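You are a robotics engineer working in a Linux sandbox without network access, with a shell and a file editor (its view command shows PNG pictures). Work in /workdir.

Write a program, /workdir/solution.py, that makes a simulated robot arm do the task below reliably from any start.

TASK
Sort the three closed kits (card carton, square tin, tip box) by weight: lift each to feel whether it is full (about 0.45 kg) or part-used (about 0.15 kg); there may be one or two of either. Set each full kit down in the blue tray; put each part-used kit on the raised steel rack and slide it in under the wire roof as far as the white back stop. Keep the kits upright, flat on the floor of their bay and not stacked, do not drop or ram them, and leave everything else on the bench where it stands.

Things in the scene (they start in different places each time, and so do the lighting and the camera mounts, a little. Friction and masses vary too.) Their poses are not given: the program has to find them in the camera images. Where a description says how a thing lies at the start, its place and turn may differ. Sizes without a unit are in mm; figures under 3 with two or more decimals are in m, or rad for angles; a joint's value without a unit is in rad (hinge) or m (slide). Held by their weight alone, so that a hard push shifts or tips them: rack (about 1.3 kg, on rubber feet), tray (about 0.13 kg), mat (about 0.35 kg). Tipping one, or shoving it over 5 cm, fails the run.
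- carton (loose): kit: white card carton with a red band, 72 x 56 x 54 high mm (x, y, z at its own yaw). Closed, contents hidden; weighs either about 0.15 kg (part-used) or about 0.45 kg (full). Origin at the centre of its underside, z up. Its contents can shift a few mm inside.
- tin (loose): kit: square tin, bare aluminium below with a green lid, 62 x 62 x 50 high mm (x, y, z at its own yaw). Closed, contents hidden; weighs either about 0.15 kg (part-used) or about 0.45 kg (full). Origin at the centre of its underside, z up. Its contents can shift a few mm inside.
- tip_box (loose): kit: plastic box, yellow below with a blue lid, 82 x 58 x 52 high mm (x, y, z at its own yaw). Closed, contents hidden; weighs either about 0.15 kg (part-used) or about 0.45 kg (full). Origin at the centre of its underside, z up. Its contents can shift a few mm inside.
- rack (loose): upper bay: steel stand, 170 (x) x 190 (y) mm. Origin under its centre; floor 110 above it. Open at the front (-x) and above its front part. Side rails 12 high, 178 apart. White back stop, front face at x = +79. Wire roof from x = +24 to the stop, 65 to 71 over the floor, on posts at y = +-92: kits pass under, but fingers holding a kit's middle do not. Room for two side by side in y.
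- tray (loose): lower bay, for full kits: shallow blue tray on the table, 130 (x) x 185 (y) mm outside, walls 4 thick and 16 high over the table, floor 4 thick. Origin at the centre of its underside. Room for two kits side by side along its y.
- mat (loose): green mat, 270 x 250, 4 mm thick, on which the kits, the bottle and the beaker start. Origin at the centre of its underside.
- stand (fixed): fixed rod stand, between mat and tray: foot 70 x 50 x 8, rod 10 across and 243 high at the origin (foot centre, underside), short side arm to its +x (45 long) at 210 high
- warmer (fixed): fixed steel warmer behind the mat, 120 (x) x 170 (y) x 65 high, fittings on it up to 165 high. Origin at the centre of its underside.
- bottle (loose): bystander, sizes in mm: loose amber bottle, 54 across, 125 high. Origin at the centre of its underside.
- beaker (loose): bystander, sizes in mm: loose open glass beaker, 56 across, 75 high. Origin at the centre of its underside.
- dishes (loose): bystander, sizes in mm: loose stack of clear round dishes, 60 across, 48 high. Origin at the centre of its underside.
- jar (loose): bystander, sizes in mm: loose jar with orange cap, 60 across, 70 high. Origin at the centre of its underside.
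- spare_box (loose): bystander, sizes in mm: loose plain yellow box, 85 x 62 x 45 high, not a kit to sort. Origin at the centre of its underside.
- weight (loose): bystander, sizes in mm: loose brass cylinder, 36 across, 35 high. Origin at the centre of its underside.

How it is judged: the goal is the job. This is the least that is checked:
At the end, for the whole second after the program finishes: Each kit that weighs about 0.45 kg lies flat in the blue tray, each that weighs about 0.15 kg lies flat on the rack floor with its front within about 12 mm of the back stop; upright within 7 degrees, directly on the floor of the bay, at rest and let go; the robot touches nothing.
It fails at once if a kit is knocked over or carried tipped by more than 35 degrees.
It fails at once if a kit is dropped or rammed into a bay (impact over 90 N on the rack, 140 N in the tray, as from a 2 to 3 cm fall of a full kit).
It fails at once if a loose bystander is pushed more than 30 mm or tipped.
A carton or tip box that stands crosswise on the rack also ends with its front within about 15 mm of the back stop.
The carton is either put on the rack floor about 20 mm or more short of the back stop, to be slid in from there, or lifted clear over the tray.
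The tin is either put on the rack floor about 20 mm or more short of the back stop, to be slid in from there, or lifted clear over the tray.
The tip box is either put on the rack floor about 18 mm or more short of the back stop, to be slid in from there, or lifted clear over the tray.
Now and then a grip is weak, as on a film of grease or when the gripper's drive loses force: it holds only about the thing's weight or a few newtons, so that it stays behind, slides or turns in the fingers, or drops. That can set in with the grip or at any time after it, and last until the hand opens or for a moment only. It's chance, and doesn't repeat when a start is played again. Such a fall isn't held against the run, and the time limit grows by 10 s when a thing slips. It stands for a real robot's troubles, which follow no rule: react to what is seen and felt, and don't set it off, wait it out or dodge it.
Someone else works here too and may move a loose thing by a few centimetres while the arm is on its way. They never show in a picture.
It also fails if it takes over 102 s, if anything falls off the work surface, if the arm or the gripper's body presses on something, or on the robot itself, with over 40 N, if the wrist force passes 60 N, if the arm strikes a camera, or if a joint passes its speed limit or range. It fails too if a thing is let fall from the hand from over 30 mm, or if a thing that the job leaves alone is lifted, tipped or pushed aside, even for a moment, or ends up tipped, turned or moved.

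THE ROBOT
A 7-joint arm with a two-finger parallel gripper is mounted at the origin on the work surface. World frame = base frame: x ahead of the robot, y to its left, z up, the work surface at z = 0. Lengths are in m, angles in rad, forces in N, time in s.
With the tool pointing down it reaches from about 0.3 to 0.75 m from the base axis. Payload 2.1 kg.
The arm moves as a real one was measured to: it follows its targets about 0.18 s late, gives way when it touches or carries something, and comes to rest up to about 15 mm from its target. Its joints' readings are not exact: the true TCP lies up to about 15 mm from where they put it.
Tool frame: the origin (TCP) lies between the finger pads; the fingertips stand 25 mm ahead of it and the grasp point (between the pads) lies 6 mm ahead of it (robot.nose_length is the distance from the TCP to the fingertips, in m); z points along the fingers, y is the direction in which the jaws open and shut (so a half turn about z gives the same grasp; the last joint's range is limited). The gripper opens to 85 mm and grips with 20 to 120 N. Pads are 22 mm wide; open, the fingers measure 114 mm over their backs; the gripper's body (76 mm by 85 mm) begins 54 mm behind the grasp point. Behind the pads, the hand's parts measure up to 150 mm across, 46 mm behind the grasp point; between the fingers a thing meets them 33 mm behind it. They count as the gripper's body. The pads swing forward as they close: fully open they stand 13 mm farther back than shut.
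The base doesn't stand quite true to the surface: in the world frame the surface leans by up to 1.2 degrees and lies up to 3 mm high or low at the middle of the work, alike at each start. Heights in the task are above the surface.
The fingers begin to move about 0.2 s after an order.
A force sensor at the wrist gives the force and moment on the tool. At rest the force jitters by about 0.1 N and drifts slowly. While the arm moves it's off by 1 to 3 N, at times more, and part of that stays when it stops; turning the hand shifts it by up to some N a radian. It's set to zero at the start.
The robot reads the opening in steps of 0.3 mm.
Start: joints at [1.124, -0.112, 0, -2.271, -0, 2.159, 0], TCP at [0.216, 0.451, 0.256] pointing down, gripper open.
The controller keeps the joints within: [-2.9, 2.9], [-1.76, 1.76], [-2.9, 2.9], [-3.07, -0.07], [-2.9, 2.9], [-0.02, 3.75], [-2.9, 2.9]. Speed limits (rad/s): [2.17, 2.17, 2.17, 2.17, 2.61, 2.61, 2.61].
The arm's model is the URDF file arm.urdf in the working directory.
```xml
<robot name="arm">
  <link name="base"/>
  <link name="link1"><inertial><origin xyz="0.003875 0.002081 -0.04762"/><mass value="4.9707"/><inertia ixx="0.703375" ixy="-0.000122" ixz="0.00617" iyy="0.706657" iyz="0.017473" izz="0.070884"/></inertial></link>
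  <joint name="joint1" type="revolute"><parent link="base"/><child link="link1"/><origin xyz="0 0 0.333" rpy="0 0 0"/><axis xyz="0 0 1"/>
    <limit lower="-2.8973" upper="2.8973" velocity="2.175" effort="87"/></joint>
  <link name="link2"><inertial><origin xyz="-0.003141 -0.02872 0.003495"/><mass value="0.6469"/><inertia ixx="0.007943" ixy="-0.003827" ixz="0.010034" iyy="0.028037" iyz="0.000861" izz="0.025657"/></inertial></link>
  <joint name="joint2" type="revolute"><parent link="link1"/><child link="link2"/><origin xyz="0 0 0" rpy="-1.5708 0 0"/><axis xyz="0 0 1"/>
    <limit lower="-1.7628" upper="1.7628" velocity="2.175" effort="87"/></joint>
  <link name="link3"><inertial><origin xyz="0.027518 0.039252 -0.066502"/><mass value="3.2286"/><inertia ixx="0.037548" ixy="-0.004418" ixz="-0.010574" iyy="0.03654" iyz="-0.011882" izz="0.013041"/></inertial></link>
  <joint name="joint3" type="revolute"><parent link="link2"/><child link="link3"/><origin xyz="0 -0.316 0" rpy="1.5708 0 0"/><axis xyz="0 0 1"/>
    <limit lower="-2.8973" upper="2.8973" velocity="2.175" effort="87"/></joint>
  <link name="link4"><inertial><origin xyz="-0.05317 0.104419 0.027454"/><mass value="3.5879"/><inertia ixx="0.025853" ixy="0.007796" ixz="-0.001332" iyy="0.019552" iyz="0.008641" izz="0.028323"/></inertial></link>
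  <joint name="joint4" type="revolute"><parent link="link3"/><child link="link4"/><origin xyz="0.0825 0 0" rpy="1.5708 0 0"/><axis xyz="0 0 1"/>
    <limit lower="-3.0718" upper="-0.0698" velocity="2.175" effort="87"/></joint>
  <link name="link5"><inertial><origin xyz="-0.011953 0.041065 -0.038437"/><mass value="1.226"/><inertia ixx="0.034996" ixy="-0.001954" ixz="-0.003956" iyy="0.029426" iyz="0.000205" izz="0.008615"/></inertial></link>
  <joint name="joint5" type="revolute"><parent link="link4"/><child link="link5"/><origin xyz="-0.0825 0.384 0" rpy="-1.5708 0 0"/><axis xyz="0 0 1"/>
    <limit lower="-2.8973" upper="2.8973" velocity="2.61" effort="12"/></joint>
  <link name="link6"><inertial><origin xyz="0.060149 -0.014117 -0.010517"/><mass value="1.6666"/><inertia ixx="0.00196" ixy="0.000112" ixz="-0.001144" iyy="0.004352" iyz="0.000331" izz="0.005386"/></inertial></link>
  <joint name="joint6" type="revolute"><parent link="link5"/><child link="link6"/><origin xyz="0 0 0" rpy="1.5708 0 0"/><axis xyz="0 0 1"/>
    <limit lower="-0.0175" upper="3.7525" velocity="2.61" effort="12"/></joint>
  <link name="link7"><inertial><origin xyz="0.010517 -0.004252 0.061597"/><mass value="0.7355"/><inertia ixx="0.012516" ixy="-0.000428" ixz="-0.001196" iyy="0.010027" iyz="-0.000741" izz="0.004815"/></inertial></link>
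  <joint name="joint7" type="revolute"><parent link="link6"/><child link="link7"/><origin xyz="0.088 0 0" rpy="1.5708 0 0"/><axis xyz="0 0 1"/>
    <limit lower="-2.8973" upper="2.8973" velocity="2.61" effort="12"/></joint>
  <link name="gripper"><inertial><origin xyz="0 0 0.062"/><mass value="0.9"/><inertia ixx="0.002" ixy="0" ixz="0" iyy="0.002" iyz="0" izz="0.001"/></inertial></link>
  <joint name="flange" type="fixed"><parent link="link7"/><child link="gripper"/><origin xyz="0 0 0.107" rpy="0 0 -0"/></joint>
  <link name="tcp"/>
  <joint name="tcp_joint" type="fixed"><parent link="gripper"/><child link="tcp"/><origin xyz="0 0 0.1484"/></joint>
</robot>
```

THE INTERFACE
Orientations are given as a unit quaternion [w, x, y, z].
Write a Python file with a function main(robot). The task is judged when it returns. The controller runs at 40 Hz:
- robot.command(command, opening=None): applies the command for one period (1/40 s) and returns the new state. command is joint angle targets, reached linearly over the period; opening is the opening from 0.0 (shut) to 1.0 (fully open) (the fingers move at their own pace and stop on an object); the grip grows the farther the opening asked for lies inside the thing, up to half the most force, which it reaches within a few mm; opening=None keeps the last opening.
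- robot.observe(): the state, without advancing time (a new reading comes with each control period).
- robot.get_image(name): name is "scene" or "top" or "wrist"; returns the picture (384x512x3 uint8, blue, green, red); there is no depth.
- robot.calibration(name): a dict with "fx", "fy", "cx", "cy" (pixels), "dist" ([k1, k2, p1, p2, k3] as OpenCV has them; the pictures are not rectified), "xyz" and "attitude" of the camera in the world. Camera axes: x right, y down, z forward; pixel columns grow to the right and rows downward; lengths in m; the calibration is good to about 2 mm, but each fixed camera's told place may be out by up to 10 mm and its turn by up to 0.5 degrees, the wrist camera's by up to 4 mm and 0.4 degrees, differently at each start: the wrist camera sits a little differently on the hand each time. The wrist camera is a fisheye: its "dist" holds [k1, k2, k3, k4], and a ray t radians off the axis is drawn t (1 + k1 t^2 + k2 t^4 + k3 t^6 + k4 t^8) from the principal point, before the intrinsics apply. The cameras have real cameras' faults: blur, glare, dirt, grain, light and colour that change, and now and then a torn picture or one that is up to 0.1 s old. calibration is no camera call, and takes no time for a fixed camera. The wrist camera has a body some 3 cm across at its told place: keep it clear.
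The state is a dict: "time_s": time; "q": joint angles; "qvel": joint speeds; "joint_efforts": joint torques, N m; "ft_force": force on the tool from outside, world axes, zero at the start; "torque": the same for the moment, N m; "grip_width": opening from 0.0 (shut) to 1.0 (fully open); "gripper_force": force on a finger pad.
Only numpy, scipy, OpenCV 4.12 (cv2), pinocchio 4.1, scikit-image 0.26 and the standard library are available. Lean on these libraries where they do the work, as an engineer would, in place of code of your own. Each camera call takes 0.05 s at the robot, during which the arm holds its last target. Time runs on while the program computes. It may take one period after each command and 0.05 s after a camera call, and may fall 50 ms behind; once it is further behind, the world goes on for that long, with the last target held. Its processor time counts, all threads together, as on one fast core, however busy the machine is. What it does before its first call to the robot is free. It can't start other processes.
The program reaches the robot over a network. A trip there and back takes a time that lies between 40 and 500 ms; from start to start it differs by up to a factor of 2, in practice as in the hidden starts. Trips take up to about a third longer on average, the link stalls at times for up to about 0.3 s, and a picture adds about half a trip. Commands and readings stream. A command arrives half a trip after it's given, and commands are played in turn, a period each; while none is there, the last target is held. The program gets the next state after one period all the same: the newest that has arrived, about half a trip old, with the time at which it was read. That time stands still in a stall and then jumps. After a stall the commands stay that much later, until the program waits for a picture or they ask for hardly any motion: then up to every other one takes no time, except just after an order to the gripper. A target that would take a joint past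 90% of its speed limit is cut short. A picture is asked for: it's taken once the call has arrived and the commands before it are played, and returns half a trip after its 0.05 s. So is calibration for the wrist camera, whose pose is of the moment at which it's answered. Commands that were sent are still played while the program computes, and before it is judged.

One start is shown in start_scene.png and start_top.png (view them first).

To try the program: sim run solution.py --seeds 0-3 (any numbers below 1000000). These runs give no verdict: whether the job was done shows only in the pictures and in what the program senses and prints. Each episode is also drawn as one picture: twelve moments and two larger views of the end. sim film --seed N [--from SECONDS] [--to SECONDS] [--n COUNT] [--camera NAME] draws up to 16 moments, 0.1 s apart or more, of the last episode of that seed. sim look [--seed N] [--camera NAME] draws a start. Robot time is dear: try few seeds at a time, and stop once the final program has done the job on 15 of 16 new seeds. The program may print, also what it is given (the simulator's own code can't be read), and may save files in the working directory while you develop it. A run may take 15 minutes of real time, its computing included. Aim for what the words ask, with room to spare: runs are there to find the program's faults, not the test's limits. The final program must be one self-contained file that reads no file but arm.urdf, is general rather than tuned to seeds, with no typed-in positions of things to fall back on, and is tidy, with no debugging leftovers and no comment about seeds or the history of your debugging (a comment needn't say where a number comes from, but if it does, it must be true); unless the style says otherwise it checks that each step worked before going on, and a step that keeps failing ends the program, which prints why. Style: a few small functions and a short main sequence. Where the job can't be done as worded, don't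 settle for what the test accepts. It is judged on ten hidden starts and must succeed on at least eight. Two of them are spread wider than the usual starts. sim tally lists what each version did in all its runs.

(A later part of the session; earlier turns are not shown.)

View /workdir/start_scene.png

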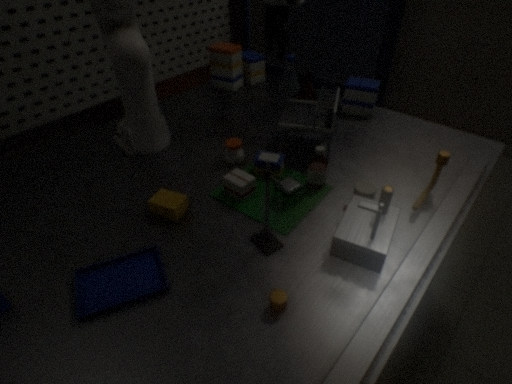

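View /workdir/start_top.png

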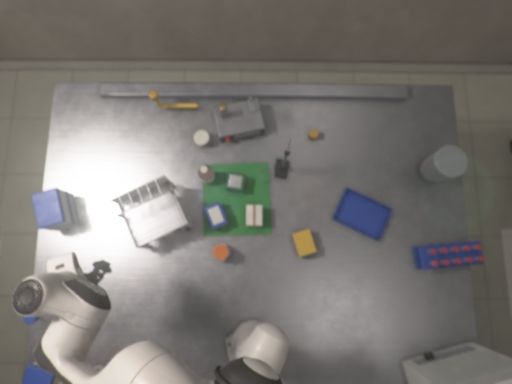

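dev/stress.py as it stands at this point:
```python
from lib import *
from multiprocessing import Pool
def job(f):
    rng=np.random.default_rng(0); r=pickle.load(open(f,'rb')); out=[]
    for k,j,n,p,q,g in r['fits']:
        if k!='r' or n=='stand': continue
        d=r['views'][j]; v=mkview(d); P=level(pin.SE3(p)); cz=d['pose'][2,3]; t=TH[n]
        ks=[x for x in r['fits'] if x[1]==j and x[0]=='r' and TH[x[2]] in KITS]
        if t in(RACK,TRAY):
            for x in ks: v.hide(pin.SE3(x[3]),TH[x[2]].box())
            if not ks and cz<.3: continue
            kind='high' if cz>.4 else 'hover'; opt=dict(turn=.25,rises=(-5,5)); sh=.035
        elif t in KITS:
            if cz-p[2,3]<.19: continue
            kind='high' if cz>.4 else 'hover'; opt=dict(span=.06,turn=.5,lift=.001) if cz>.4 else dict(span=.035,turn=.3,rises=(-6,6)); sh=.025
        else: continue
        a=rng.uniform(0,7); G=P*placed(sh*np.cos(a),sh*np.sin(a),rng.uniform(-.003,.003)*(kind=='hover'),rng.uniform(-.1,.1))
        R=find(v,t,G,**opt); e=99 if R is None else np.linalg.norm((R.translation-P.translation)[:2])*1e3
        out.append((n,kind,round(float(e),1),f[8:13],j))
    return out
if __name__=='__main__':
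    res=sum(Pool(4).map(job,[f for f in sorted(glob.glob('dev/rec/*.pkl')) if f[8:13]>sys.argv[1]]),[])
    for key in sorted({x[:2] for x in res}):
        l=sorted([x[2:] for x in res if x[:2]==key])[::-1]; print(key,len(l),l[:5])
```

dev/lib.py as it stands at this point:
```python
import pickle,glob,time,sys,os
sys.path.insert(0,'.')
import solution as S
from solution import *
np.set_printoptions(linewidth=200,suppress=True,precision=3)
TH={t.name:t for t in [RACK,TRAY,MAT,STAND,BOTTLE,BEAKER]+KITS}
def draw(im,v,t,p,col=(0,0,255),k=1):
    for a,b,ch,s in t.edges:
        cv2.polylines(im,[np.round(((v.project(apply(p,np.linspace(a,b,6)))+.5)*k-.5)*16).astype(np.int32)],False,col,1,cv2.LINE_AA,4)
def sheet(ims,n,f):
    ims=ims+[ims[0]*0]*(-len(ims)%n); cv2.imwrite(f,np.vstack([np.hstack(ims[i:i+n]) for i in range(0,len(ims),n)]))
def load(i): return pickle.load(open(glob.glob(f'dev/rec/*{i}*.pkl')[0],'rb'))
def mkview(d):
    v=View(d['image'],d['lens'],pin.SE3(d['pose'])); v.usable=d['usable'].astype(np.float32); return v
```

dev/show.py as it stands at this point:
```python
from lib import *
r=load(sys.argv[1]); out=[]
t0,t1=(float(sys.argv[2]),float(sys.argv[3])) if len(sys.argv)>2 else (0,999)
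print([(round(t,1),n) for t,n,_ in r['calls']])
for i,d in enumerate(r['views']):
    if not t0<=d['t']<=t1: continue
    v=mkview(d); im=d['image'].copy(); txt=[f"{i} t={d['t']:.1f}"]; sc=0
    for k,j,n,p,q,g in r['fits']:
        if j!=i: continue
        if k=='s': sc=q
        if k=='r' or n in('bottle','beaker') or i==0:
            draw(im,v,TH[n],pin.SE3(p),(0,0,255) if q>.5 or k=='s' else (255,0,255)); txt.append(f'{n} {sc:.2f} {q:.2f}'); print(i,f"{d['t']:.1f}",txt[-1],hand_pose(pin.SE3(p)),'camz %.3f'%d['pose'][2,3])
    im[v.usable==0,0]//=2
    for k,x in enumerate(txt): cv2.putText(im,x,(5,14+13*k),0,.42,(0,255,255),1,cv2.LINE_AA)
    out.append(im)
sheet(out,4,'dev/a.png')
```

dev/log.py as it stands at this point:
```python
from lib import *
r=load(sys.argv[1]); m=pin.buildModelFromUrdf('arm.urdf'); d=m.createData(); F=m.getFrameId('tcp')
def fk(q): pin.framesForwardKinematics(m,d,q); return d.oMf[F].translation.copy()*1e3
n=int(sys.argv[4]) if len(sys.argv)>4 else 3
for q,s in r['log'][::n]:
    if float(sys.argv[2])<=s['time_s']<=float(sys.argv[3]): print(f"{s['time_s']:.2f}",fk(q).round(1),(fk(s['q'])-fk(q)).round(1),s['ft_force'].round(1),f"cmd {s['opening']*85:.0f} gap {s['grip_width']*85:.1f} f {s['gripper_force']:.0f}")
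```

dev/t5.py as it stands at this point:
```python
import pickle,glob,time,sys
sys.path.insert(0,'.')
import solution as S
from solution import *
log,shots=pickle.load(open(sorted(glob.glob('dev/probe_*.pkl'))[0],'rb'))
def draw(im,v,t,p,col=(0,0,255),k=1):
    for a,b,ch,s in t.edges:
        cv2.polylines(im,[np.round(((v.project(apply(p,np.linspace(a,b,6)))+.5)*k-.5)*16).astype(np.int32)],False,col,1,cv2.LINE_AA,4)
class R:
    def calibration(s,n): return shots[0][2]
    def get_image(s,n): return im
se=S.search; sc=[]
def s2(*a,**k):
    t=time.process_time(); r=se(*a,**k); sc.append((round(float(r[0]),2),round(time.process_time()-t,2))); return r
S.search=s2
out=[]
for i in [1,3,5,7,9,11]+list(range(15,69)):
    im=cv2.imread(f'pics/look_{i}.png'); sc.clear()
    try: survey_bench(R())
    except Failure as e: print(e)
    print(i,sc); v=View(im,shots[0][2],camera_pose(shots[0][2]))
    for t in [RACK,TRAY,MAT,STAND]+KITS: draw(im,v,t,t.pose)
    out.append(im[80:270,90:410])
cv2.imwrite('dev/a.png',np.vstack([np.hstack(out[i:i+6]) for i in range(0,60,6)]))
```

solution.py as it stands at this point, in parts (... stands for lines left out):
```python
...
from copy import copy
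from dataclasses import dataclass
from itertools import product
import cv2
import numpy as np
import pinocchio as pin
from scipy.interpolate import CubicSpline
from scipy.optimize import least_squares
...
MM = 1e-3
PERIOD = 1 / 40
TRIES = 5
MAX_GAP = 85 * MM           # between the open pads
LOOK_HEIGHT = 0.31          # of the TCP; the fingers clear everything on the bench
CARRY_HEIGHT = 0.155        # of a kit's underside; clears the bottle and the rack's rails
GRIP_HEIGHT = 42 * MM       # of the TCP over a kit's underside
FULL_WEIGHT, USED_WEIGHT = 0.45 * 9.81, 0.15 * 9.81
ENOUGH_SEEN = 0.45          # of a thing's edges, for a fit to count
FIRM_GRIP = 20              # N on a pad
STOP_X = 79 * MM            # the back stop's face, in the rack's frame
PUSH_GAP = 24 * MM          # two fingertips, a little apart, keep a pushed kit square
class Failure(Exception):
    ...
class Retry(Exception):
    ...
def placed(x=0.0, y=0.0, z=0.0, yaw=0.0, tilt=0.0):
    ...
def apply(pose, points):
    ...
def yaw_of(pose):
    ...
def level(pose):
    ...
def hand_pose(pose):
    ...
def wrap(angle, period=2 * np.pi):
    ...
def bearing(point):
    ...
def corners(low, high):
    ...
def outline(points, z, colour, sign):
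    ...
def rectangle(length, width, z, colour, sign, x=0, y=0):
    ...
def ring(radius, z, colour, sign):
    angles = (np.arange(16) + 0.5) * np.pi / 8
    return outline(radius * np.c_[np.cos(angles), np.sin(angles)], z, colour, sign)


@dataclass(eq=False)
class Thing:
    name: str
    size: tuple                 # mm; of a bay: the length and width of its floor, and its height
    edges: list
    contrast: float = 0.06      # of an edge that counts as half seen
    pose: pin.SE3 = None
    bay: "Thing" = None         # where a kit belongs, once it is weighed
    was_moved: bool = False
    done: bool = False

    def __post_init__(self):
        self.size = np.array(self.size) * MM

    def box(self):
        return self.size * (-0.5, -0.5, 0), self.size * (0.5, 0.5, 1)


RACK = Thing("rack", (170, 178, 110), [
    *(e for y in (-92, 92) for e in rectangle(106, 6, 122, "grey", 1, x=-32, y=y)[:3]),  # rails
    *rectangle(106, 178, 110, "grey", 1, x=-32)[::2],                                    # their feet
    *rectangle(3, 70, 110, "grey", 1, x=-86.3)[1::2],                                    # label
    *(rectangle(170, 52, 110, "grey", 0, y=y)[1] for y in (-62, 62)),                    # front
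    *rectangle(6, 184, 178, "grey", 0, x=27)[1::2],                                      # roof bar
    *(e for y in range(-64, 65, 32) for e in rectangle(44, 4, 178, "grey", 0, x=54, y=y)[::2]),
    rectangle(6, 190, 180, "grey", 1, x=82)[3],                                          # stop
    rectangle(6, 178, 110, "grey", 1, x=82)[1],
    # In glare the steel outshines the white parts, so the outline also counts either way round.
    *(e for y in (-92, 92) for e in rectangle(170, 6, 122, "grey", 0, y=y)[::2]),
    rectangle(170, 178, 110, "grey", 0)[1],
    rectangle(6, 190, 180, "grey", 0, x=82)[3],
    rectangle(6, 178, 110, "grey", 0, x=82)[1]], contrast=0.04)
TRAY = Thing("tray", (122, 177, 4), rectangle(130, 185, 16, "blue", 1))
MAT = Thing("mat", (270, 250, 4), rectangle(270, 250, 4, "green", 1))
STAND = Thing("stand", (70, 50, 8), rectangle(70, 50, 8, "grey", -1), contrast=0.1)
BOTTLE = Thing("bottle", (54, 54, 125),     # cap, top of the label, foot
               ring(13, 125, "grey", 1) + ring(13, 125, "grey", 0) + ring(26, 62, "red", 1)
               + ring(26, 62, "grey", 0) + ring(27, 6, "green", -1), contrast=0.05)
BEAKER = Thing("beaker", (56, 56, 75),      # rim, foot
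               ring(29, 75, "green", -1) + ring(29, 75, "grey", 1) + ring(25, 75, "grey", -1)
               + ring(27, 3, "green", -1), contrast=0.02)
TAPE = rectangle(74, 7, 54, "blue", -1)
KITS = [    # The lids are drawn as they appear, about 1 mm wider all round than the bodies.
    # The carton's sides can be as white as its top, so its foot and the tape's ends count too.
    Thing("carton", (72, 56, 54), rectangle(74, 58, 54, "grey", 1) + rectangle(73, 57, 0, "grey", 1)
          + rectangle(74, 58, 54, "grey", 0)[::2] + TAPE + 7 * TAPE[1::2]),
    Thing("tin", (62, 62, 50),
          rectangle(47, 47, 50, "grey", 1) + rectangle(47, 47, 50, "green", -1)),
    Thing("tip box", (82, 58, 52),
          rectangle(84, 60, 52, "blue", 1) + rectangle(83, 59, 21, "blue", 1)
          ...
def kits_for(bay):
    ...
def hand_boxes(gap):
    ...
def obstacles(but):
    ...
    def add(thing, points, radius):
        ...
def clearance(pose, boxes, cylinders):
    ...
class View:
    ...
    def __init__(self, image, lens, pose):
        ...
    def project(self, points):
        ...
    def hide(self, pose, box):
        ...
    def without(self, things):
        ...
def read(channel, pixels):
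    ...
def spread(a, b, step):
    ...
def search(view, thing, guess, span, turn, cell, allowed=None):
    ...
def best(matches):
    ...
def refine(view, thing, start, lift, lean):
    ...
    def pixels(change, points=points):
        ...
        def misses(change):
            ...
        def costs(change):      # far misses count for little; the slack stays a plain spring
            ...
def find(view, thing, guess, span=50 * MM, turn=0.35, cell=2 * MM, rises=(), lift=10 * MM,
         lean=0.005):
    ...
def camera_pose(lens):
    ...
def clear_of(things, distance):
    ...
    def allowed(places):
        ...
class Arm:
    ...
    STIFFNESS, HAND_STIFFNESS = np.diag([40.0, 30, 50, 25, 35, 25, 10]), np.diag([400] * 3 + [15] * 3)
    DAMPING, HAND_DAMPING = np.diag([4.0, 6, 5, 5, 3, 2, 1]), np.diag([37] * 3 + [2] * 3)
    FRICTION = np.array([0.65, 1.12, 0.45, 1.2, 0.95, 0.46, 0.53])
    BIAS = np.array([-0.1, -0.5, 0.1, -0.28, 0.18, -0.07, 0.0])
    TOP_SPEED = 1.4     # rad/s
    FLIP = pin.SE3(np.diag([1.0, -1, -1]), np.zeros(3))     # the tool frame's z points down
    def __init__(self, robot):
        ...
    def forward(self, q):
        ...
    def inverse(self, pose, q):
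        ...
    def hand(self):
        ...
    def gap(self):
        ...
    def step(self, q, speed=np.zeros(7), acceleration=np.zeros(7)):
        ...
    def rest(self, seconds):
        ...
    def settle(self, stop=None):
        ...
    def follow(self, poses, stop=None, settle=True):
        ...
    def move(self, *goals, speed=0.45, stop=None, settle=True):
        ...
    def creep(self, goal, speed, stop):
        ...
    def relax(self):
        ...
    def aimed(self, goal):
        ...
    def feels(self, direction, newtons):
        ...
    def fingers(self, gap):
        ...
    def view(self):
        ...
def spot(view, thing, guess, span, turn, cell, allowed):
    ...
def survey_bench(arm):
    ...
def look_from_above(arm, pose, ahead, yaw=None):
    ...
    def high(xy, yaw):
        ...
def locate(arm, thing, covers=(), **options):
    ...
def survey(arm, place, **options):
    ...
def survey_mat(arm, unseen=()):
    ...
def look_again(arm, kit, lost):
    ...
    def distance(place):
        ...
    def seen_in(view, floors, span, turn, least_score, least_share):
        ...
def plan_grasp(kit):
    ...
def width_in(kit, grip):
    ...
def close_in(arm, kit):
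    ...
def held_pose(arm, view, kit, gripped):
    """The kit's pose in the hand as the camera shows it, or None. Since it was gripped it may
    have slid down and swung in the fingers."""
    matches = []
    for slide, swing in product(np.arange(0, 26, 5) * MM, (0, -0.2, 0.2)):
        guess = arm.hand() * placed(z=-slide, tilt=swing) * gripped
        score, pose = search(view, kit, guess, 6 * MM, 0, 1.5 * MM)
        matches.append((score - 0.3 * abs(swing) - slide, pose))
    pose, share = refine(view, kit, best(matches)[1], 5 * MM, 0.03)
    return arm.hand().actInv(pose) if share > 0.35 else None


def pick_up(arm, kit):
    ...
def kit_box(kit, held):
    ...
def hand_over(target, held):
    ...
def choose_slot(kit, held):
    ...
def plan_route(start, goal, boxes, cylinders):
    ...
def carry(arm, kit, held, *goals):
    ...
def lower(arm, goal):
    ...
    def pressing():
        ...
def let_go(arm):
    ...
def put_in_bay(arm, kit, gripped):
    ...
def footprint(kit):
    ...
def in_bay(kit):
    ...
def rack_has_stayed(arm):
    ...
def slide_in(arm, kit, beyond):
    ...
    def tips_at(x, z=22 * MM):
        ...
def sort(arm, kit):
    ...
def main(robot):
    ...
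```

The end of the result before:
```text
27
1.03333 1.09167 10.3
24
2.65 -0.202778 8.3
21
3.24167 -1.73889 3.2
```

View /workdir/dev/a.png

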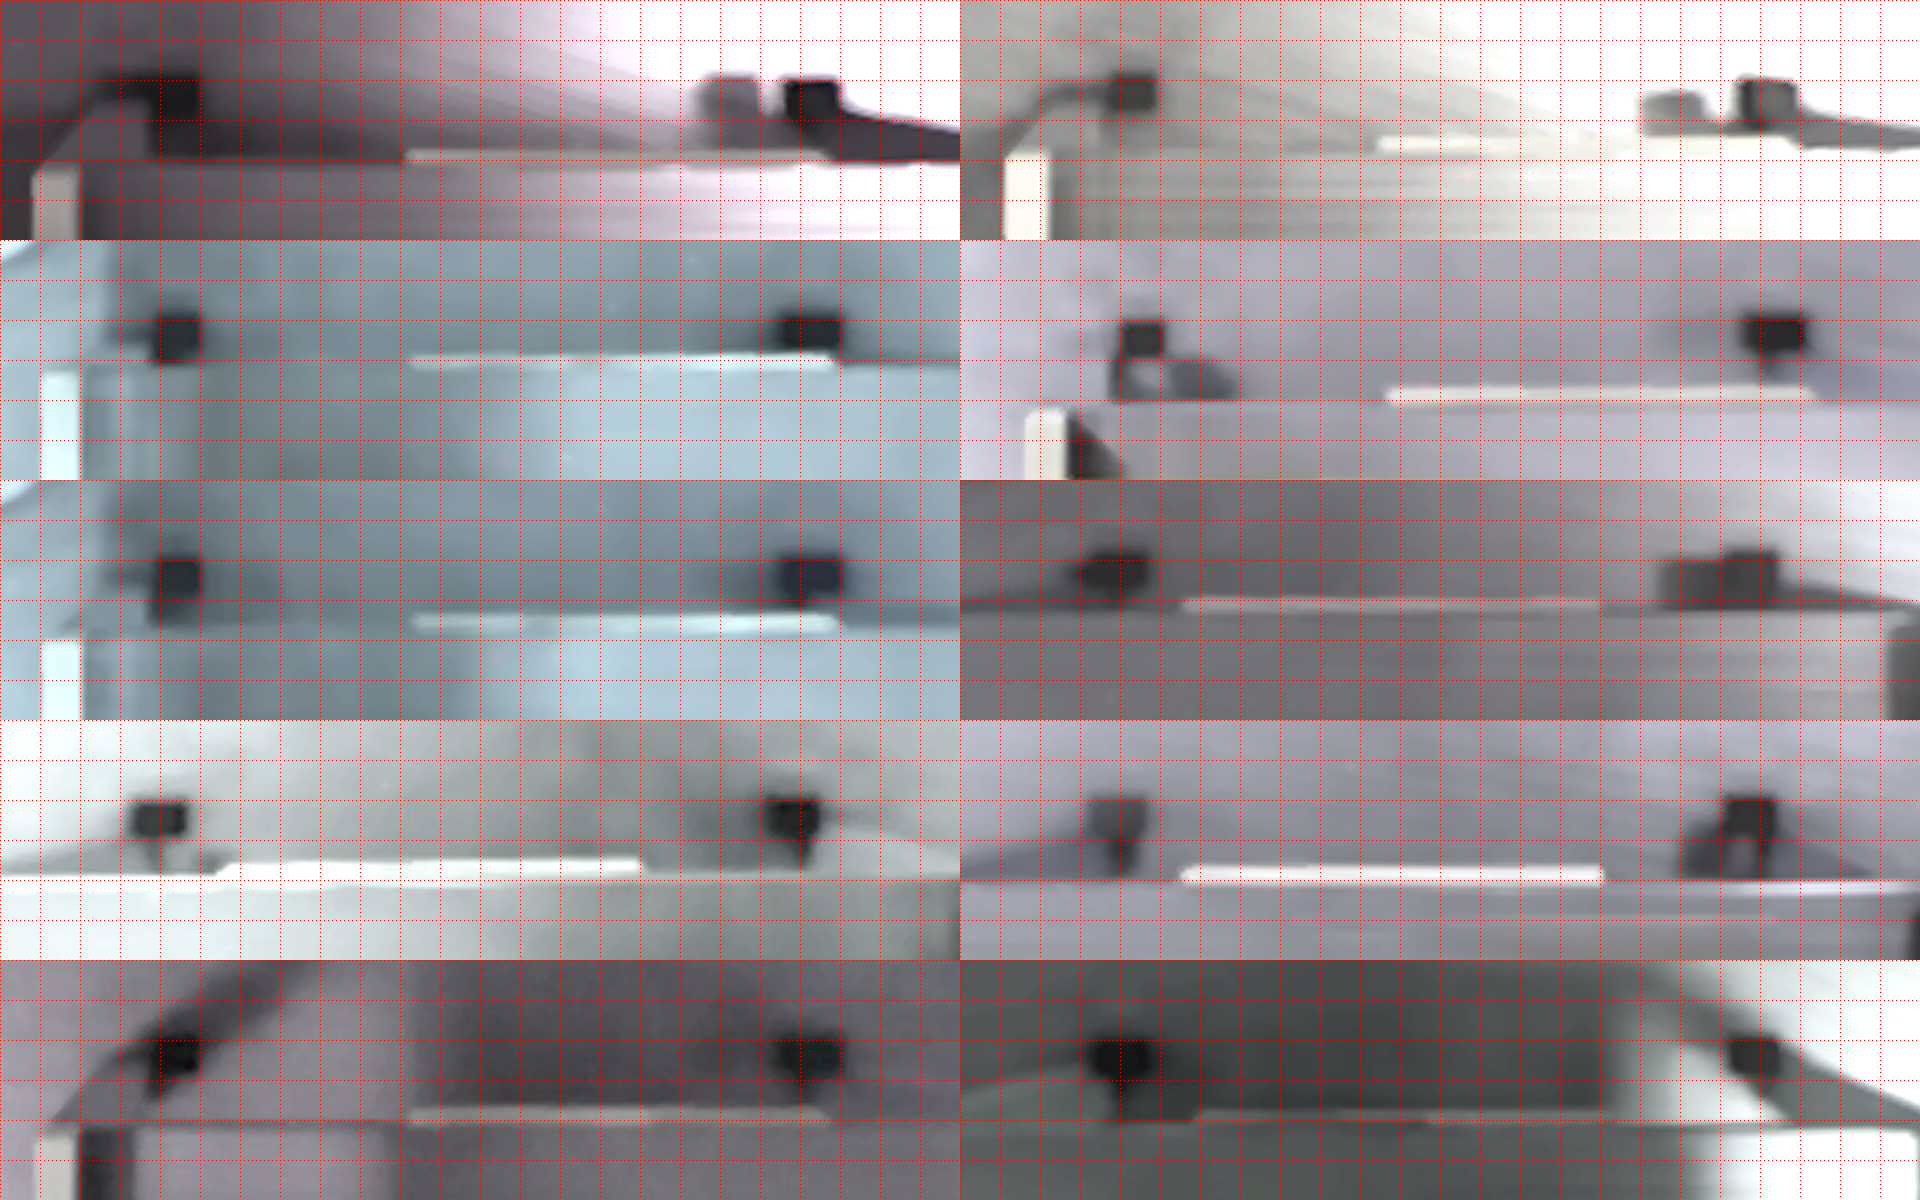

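```bash
cd /workdir; python - <<'E'
exec(open('dev/ed.py').read())
rep("rectangle(83, 59, 21,","rectangle(83, 59, 23,")
rep("score - 0.3 * abs(swing)","score - 0.5 * abs(swing)")
between('RACK = Thing','TRAY = Thing','''RACK = Thing("rack", (170, 178, 110), [
    *(e for y in (-92, 92) for e in rectangle(106, 6, 122, "grey", 1, x=-32, y=y)[:3]),  # rails
    *rectangle(106, 178, 110, "grey", 1, x=-32)[::2],                                    # floor
    *(rectangle(170, 52, 110, "grey", 0, y=y)[1] for y in (-62, 62)),                    # front
    *rectangle(3, 70, 110, "grey", 1, x=-86.3)[1::2],                                    # label
    *(e for y in 2 * (-79, 79) for e in rectangle(11, 13, 4, "grey", -1, x=-85.5, y=y)[:3]),  # feet
    *rectangle(6, 184, 178, "grey", 0, x=27)[1::2],                                      # roof
    *(e for y in range(-64, 65, 32) for e in rectangle(44, 4, 178, "grey", 0, x=54, y=y)[::2]),
    rectangle(6, 190, 180, "grey", 1, x=82)[3],                                          # stop
    rectangle(6, 178, 110, "grey", 1, x=82)[1],
    # In glare the steel outshines the white parts, so the outline also counts either way round.
    *(e for y in (-92, 92) for e in rectangle(170, 6, 122, "grey", 0, y=y)[::2]),
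    rectangle(170, 178, 110, "grey", 0)[1],
    rectangle(6, 190, 180, "grey", 0, x=82)[3],
    rectangle(6, 178, 110, "grey", 0, x=82)[1]], contrast=0.04)
''')
save()
E
OMP_NUM_THREADS=1 python dev/stress.py 20400 | grep 'rack\|tip'
cat > dev/t5.py <<'E'
from lib import *
log,shots=pickle.load(open(sorted(glob.glob('dev/probe_*.pkl'))[0],'rb'))
class A:
  class robot:
    calibration=lambda n: shots[0][2]
    get_image=lambda n: im
S.survey=lambda *a,**k: None
out=[]
for i in [1,3,5,7,9,11]+list(range(15,69)):
    im=cv2.imread(f'pics/look_{i}.png'); survey_bench(A); v=View(im,shots[0][2],camera_pose(shots[0][2]))
    for t in [RACK,TRAY,MAT,STAND]+KITS: c=copy(t); c.edges=t.edges[:8] if t is RACK else t.edges[:4]; draw(im,v,c,t.pose)
    out.append(im[90:265,100:400])
sheet(out,6,'dev/a.png')
E
OMP_NUM_THREADS=1 python dev/t5.py
cat > dev/inject.py <<'E'

_st2=Arm.step; _done=[]
def _step2(self,q,*a):
    if not _done and self.load>0 and self.pose[2]<.1 and self.hand().translation[2]>.19:
        _REC['n']=_REC.get('n',0)+1
        if _REC['n']>14: _done.append(_NOW[0]); _done.append(self.opening); self.opening+=.32; print('  INJECT drop',_NOW[0],self.hand().translation)
    elif len(_done)==2 and _NOW[0]>_done[0]+.2: self.opening=_done[1]; _done.append(1)
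    _st2(self,q,*a)
Arm.step=_step2
E
cat solution.py dev/hook.py dev/inject.py > dev/drop.py; sim run dev/drop.py --seeds 4,5
```

View /workdir/dev/a.png

```text
('rack', 'high') 37 [(0.4, '21396', 22), (0.4, '21182', 21), (0.4, '20473', 14), (0.4, '20469', 13), (0.3, '21432', 20)]
('rack', 'hover') 28 [(5.4, '20469', 18), (3.6, '20567', 18), (1.8, '20469', 11), (1.4, '21182', 7), (0.8, '21397', 6)]
('tip box', 'high') 44 [(1.0, '21214', 25), (0.7, '21182', 2), (0.7, '21171', 15), (0.7, '20473', 21), (0.7, '20469', 14)]
('tip box', 'hover') 25 [(0.6, '21214', 19), (0.5, '21399', 3), (0.5, '21397', 16), (0.4, '20469', 15), (0.4, '20469', 10)]
seed 4: ran (28.39 s, 3.92 s of it while the program computed)
  peaks (forces smoothed over 0.04 s; joint_speed as a share of its limit): {'wrist_N': 6.98, 'joint_speed': 0.53}
  printed:
      6.0 grasp carton room 40 slack 23 [0. 0.]
      12.0 held ([-0.7, 1.1, -43.6], [-0.3, 0.7, 0.7])
    carton: 0.48 kg, goes to the tray
      INJECT drop 13.65 [0.42957974 0.04862775 0.19738483]
    carton: it slipped from the fingers
      17.1 carton footprint [[-38, 149, 55], [37, 209, 109]]
      17.1 grasp carton room 95 slack 23 [0. 0.]
    carton: it is not under the hand
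    stopped: can't find the carton standing upright
    REC 22119_22484 t 26.2583
seed 5: ran (72.31 s, 3.12 s of it while the program computed)
  peaks (forces smoothed over 0.04 s; joint_speed as a share of its limit): {'wrist_N': 8.21, 'joint_speed': 0.54}
  printed:
      5.9 grasp tin room 45 slack 23 [0. 0.]
      10.9 held ([1.5, 2.3, -44.5], [-0.2, -0.1, 0.6])
    tin: 0.18 kg, goes to the rack
      INJECT drop 12.4333 [ 0.43788483 -0.0606789   0.20235191]
    tin: it slipped from the fingers
      16.3 tin footprint [[-164, -336, 53], [-97, -268, 103]]
      16.3 grasp tin room 115 slack 23 [0. 0.]
      20.8 held ([1.3, 0.1, -43.2], [-0.1, 0.1, 90.0])
    tin: 0.14 kg, goes to the rack
      23.4 held ([1.0, -0.4, -42.6], [-0.0, 0.3, 89.6])
      25.4 touch -1.1 F 1.9
      33.6 tin footprint [[14, -78, 109], [77, -16, 159]]
      35.9 grasp carton room 38 slack 23 [0. 0.]
      41.4 held ([0.1, -0.1, -44.1], [0.0, 0.6, 0.5])
    carton: 0.17 kg, goes to the rack
      44.6 held ([1.0, -0.1, -44.6], [-0.0, 0.2, 0.5])
      46.7 touch -0.9 F 1.8
      53.7 carton footprint [[5, 18, 109], [78, 75, 163]]
      56.1 grasp tip box room 12 slack 9 [0. 0.]
      61.5 held ([1.7, -0.3, -43.4], [0.0, -1.7, -0.1])
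    tip box: 0.50 kg, goes to the tray
      65.3 held ([1.5, 0.1, -44.7], [-0.4, -0.8, -0.1])
      66.9 held ([1.8, 0.2, -43.9], [0.1, -1.5, -0.3])
      68.6 touch 3.3 F 0.1
      70.7 tip box footprint [[-43, -78, 4], [39, -20, 56]]
    all three kits are sorted
    REC 22244_22483 t 70.6583
seed 4 drawn, picture: /workdir/pics/film_27_4.png
seed 5 drawn, picture: /workdir/pics/film_27_5.png
2 run
```

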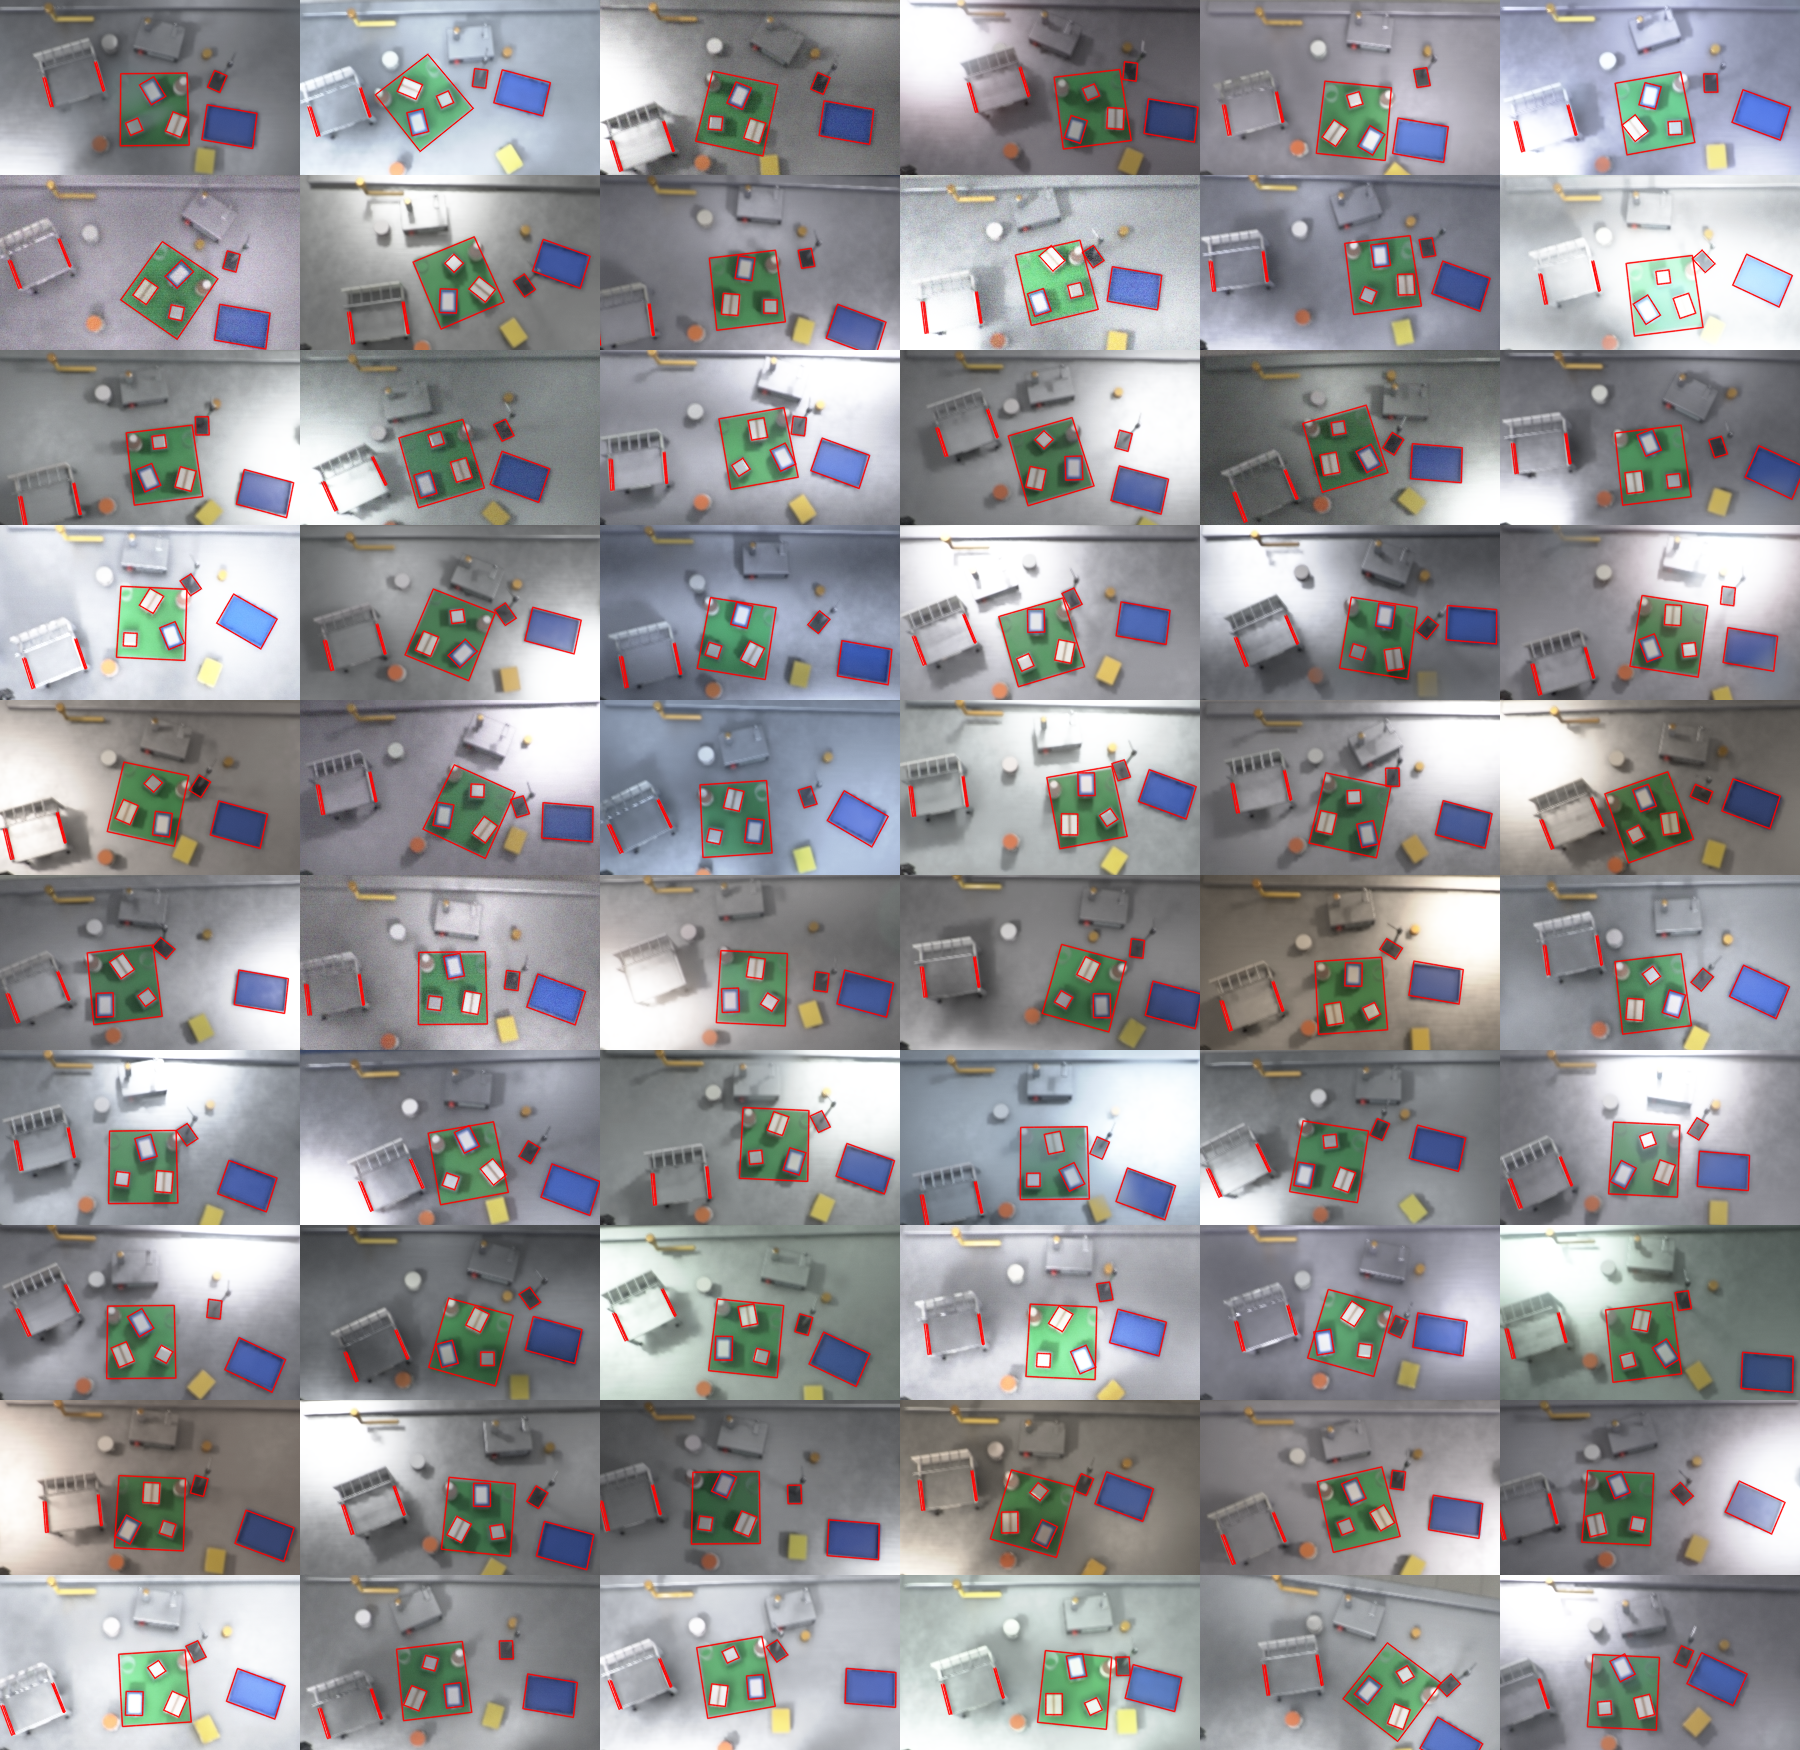

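```bash
cd /workdir; python dev/show.py 22119 13 30 | tail -n +2; cp dev/a.png dev/b.png;  python dev/show.py 22244 12 21 | tail -n +2; python -c "
import cv2,numpy as np; cv2.imwrite('dev/a.png',np.vstack([cv2.imread('dev/b.png'),cv2.imread('dev/a.png')]))"; python dev/log.py 22119 13.5 14.6 2
```

View /workdir/dev/a.png

```text
6 15.7 tray 0.72 1.00 [ 0.411 -0.255  0.002 -0.112  0.001] camz 0.427
6 15.7 carton 0.31 0.78 [ 0.283 -0.167  0.003  0.875 -0.   ] camz 0.427
7 17.1 carton 0.35 0.63 [ 0.431 -0.077  0.057 -0.058 -0.001] camz 0.427
8 19.3 carton 0.24 0.39 [ 0.438 -0.07   0.049 -0.076  0.   ] camz 0.266
9 19.3 carton 0.24 0.39 [ 0.438 -0.07   0.049 -0.076  0.   ] camz 0.266
10 21.3 mat 0.55 0.69 [ 0.488 -0.007 -0.002 -0.076  0.002] camz 0.426
10 21.3 carton 0.17 0.27 [ 0.414 -0.07   0.002 -0.437  0.   ] camz 0.426
10 21.3 tin 0.64 1.00 [ 0.558 -0.003  0.003 -1.252  0.   ] camz 0.426
10 21.3 tip box 0.26 0.54 [ 0.407 -0.071  0.003 -0.448 -0.   ] camz 0.426
10 21.3 bottle 0.32 0.32 [ 0.561 -0.123  0.002 -0.076  0.   ] camz 0.426
10 21.3 beaker 0.22 0.22 [ 0.575  0.085  0.002 -0.076  0.   ] camz 0.426
10 21.3 stand 0.37 0.79 [ 0.66  -0.262 -0.001  0.143  0.   ] camz 0.426
10 21.3 carton 0.21 0.31 [ 0.571 -0.004  0.002  0.317  0.001] camz 0.426
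11 22.8 carton 0.26 0.55 [ 0.433 -0.075  0.056 -0.084 -0.   ] camz 0.427
12 24.4 carton 0.28 0.66 [ 0.435 -0.074  0.055 -0.082  0.   ] camz 0.427
13 26.3 carton 0.27 0.50 [ 0.436 -0.076  0.002 -0.084 -0.   ] camz 0.426
5 14.8 mat 0.58 0.71 [ 0.501 -0.02   0.001  0.157  0.002] camz 0.427
5 14.8 carton 0.22 0.27 [ 0.412  0.047  0.004  0.199 -0.   ] camz 0.427
5 14.8 tin 0.22 0.50 [ 0.426  0.047  0.005  0.203 -0.   ] camz 0.427
5 14.8 tip box 0.57 0.97 [ 0.554 -0.003  0.005 -0.203  0.002] camz 0.427
5 14.8 bottle 0.38 0.38 [ 0.601 -0.118  0.005  0.157  0.   ] camz 0.427
5 14.8 beaker 0.19 0.19 [0.573 0.101 0.005 0.157 0.   ] camz 0.427
5 14.8 stand 0.39 0.91 [ 0.615 -0.236  0.001  0.017  0.002] camz 0.427
5 14.8 tin 0.29 0.50 [ 0.419  0.046  0.005 -1.362 -0.   ] camz 0.427
6 16.3 tin 0.61 1.00 [0.429 0.039 0.055 1.778 0.   ] camz 0.427
7 18.0 tin 0.54 1.00 [ 0.429  0.042  0.057  1.784 -0.   ] camz 0.259
8 20.8 tin 0.16 0.86 [ 0.431  0.041  0.081  1.781 -0.002] camz 0.241
13.53 [429.3  36.1 197.3] [ 1.  27.4  0.7] [ 0.3  1.9 -4.1] cmd 36 gap 55.0 f 64
13.58 [428.8  26.2 197.3] [ 1.2 31.2  0.4] [-0.2  2.3 -4.8] cmd 36 gap 55.0 f 64
13.62 [428.3  15.3 197.3] [ 1.4 36.9  0.2] [-0.1  3.  -5.2] cmd 36 gap 55.0 f 64
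13.68 [427.8   3.3 197.3] [ 1.6 40.1 -0.1] [-0.6  3.  -4.5] cmd 63 gap 55.0 f 64
13.73 [427.2  -9.6 197.3] [ 1.8 44.2 -0.3] [-0.1  1.8 -4.5] cmd 63 gap 55.0 f 64
13.78 [426.6 -23.4 197.3] [ 2.1 48.1 -0.4] [-0.5  1.8 -4.5] cmd 63 gap 55.0 f 64
13.83 [425.9 -38.  197.3] [ 2.3 51.6 -0.4] [ 0.7  1.9 -4.4] cmd 63 gap 55.0 f 64
13.88 [425.2 -53.2 197.3] [ 2.5 54.8 -0.4] [ 0.5  1.9 -5.4] cmd 36 gap 55.0 f 64
13.93 [424.5 -68.9 197.3] [ 2.8 57.5 -0.4] [-0.5  1.6 -4.9] cmd 36 gap 55.0 f 64
13.98 [423.7 -85.  197.3] [ 3.  59.7 -0.4] [-0.   3.2 -2.3] cmd 36 gap 55.5 f 17
14.03 [ 423.  -101.3  197.3] [ 3.7 61.3  0.3] [-0.1  2.4 -0.6] cmd 36 gap 61.9 f 0
14.08 [ 422.3 -117.6  197.3] [ 4.9 62.2  2.1] [ 1.7  3.6 -0.9] cmd 36 gap 63.2 f 0
14.13 [ 421.5 -133.9  197.3] [ 6.1 62.5  4.1] [1.5 3.1 0.2] cmd 36 gap 63.2 f 0
14.18 [ 420.8 -149.9  197.3] [ 7.  62.2  5.9] [1.  0.9 0.8] cmd 36 gap 62.7 f 0
14.23 [ 420.1 -165.5  197.3] [ 7.5 61.3  7.3] [-0.1  0.4  0.7] cmd 36 gap 56.1 f 0
14.28 [ 419.4 -180.7  197.3] [ 7.5 60.   8.2] [-0.3  0.3 -1. ] cmd 36 gap 48.9 f 0
14.33 [ 419.4 -180.7  197.7] [ 6.6 43.7  8.3] [-1.   0.4 -0.8] cmd 36 gap 41.5 f 0
14.38 [ 419.4 -180.7  199.8] [ 5.7 27.6  6.4] [-0.1  0.3  0.4] cmd 36 gap 36.4 f 0
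14.43 [ 419.4 -180.7  204.8] [ 4.8 12.1  1.5] [ 0.8 -0.6  0.7] cmd 36 gap 35.9 f 0
14.48 [ 419.4 -180.7  212.9] [ 3.9 -2.5 -6.7] [ 0.8 -3.7  2.4] cmd 36 gap 35.9 f 0
14.53 [ 419.4 -180.7  224. ] [  2.3 -11.8 -17.9] [ 0.4 -4.9 -0.3] cmd 36 gap 35.9 f 0
14.58 [ 419.4 -180.7  237.3] [  0.8 -14.1 -30. ] [-0.7 -2.2 -1.3] cmd 36 gap 35.9 f 0
```

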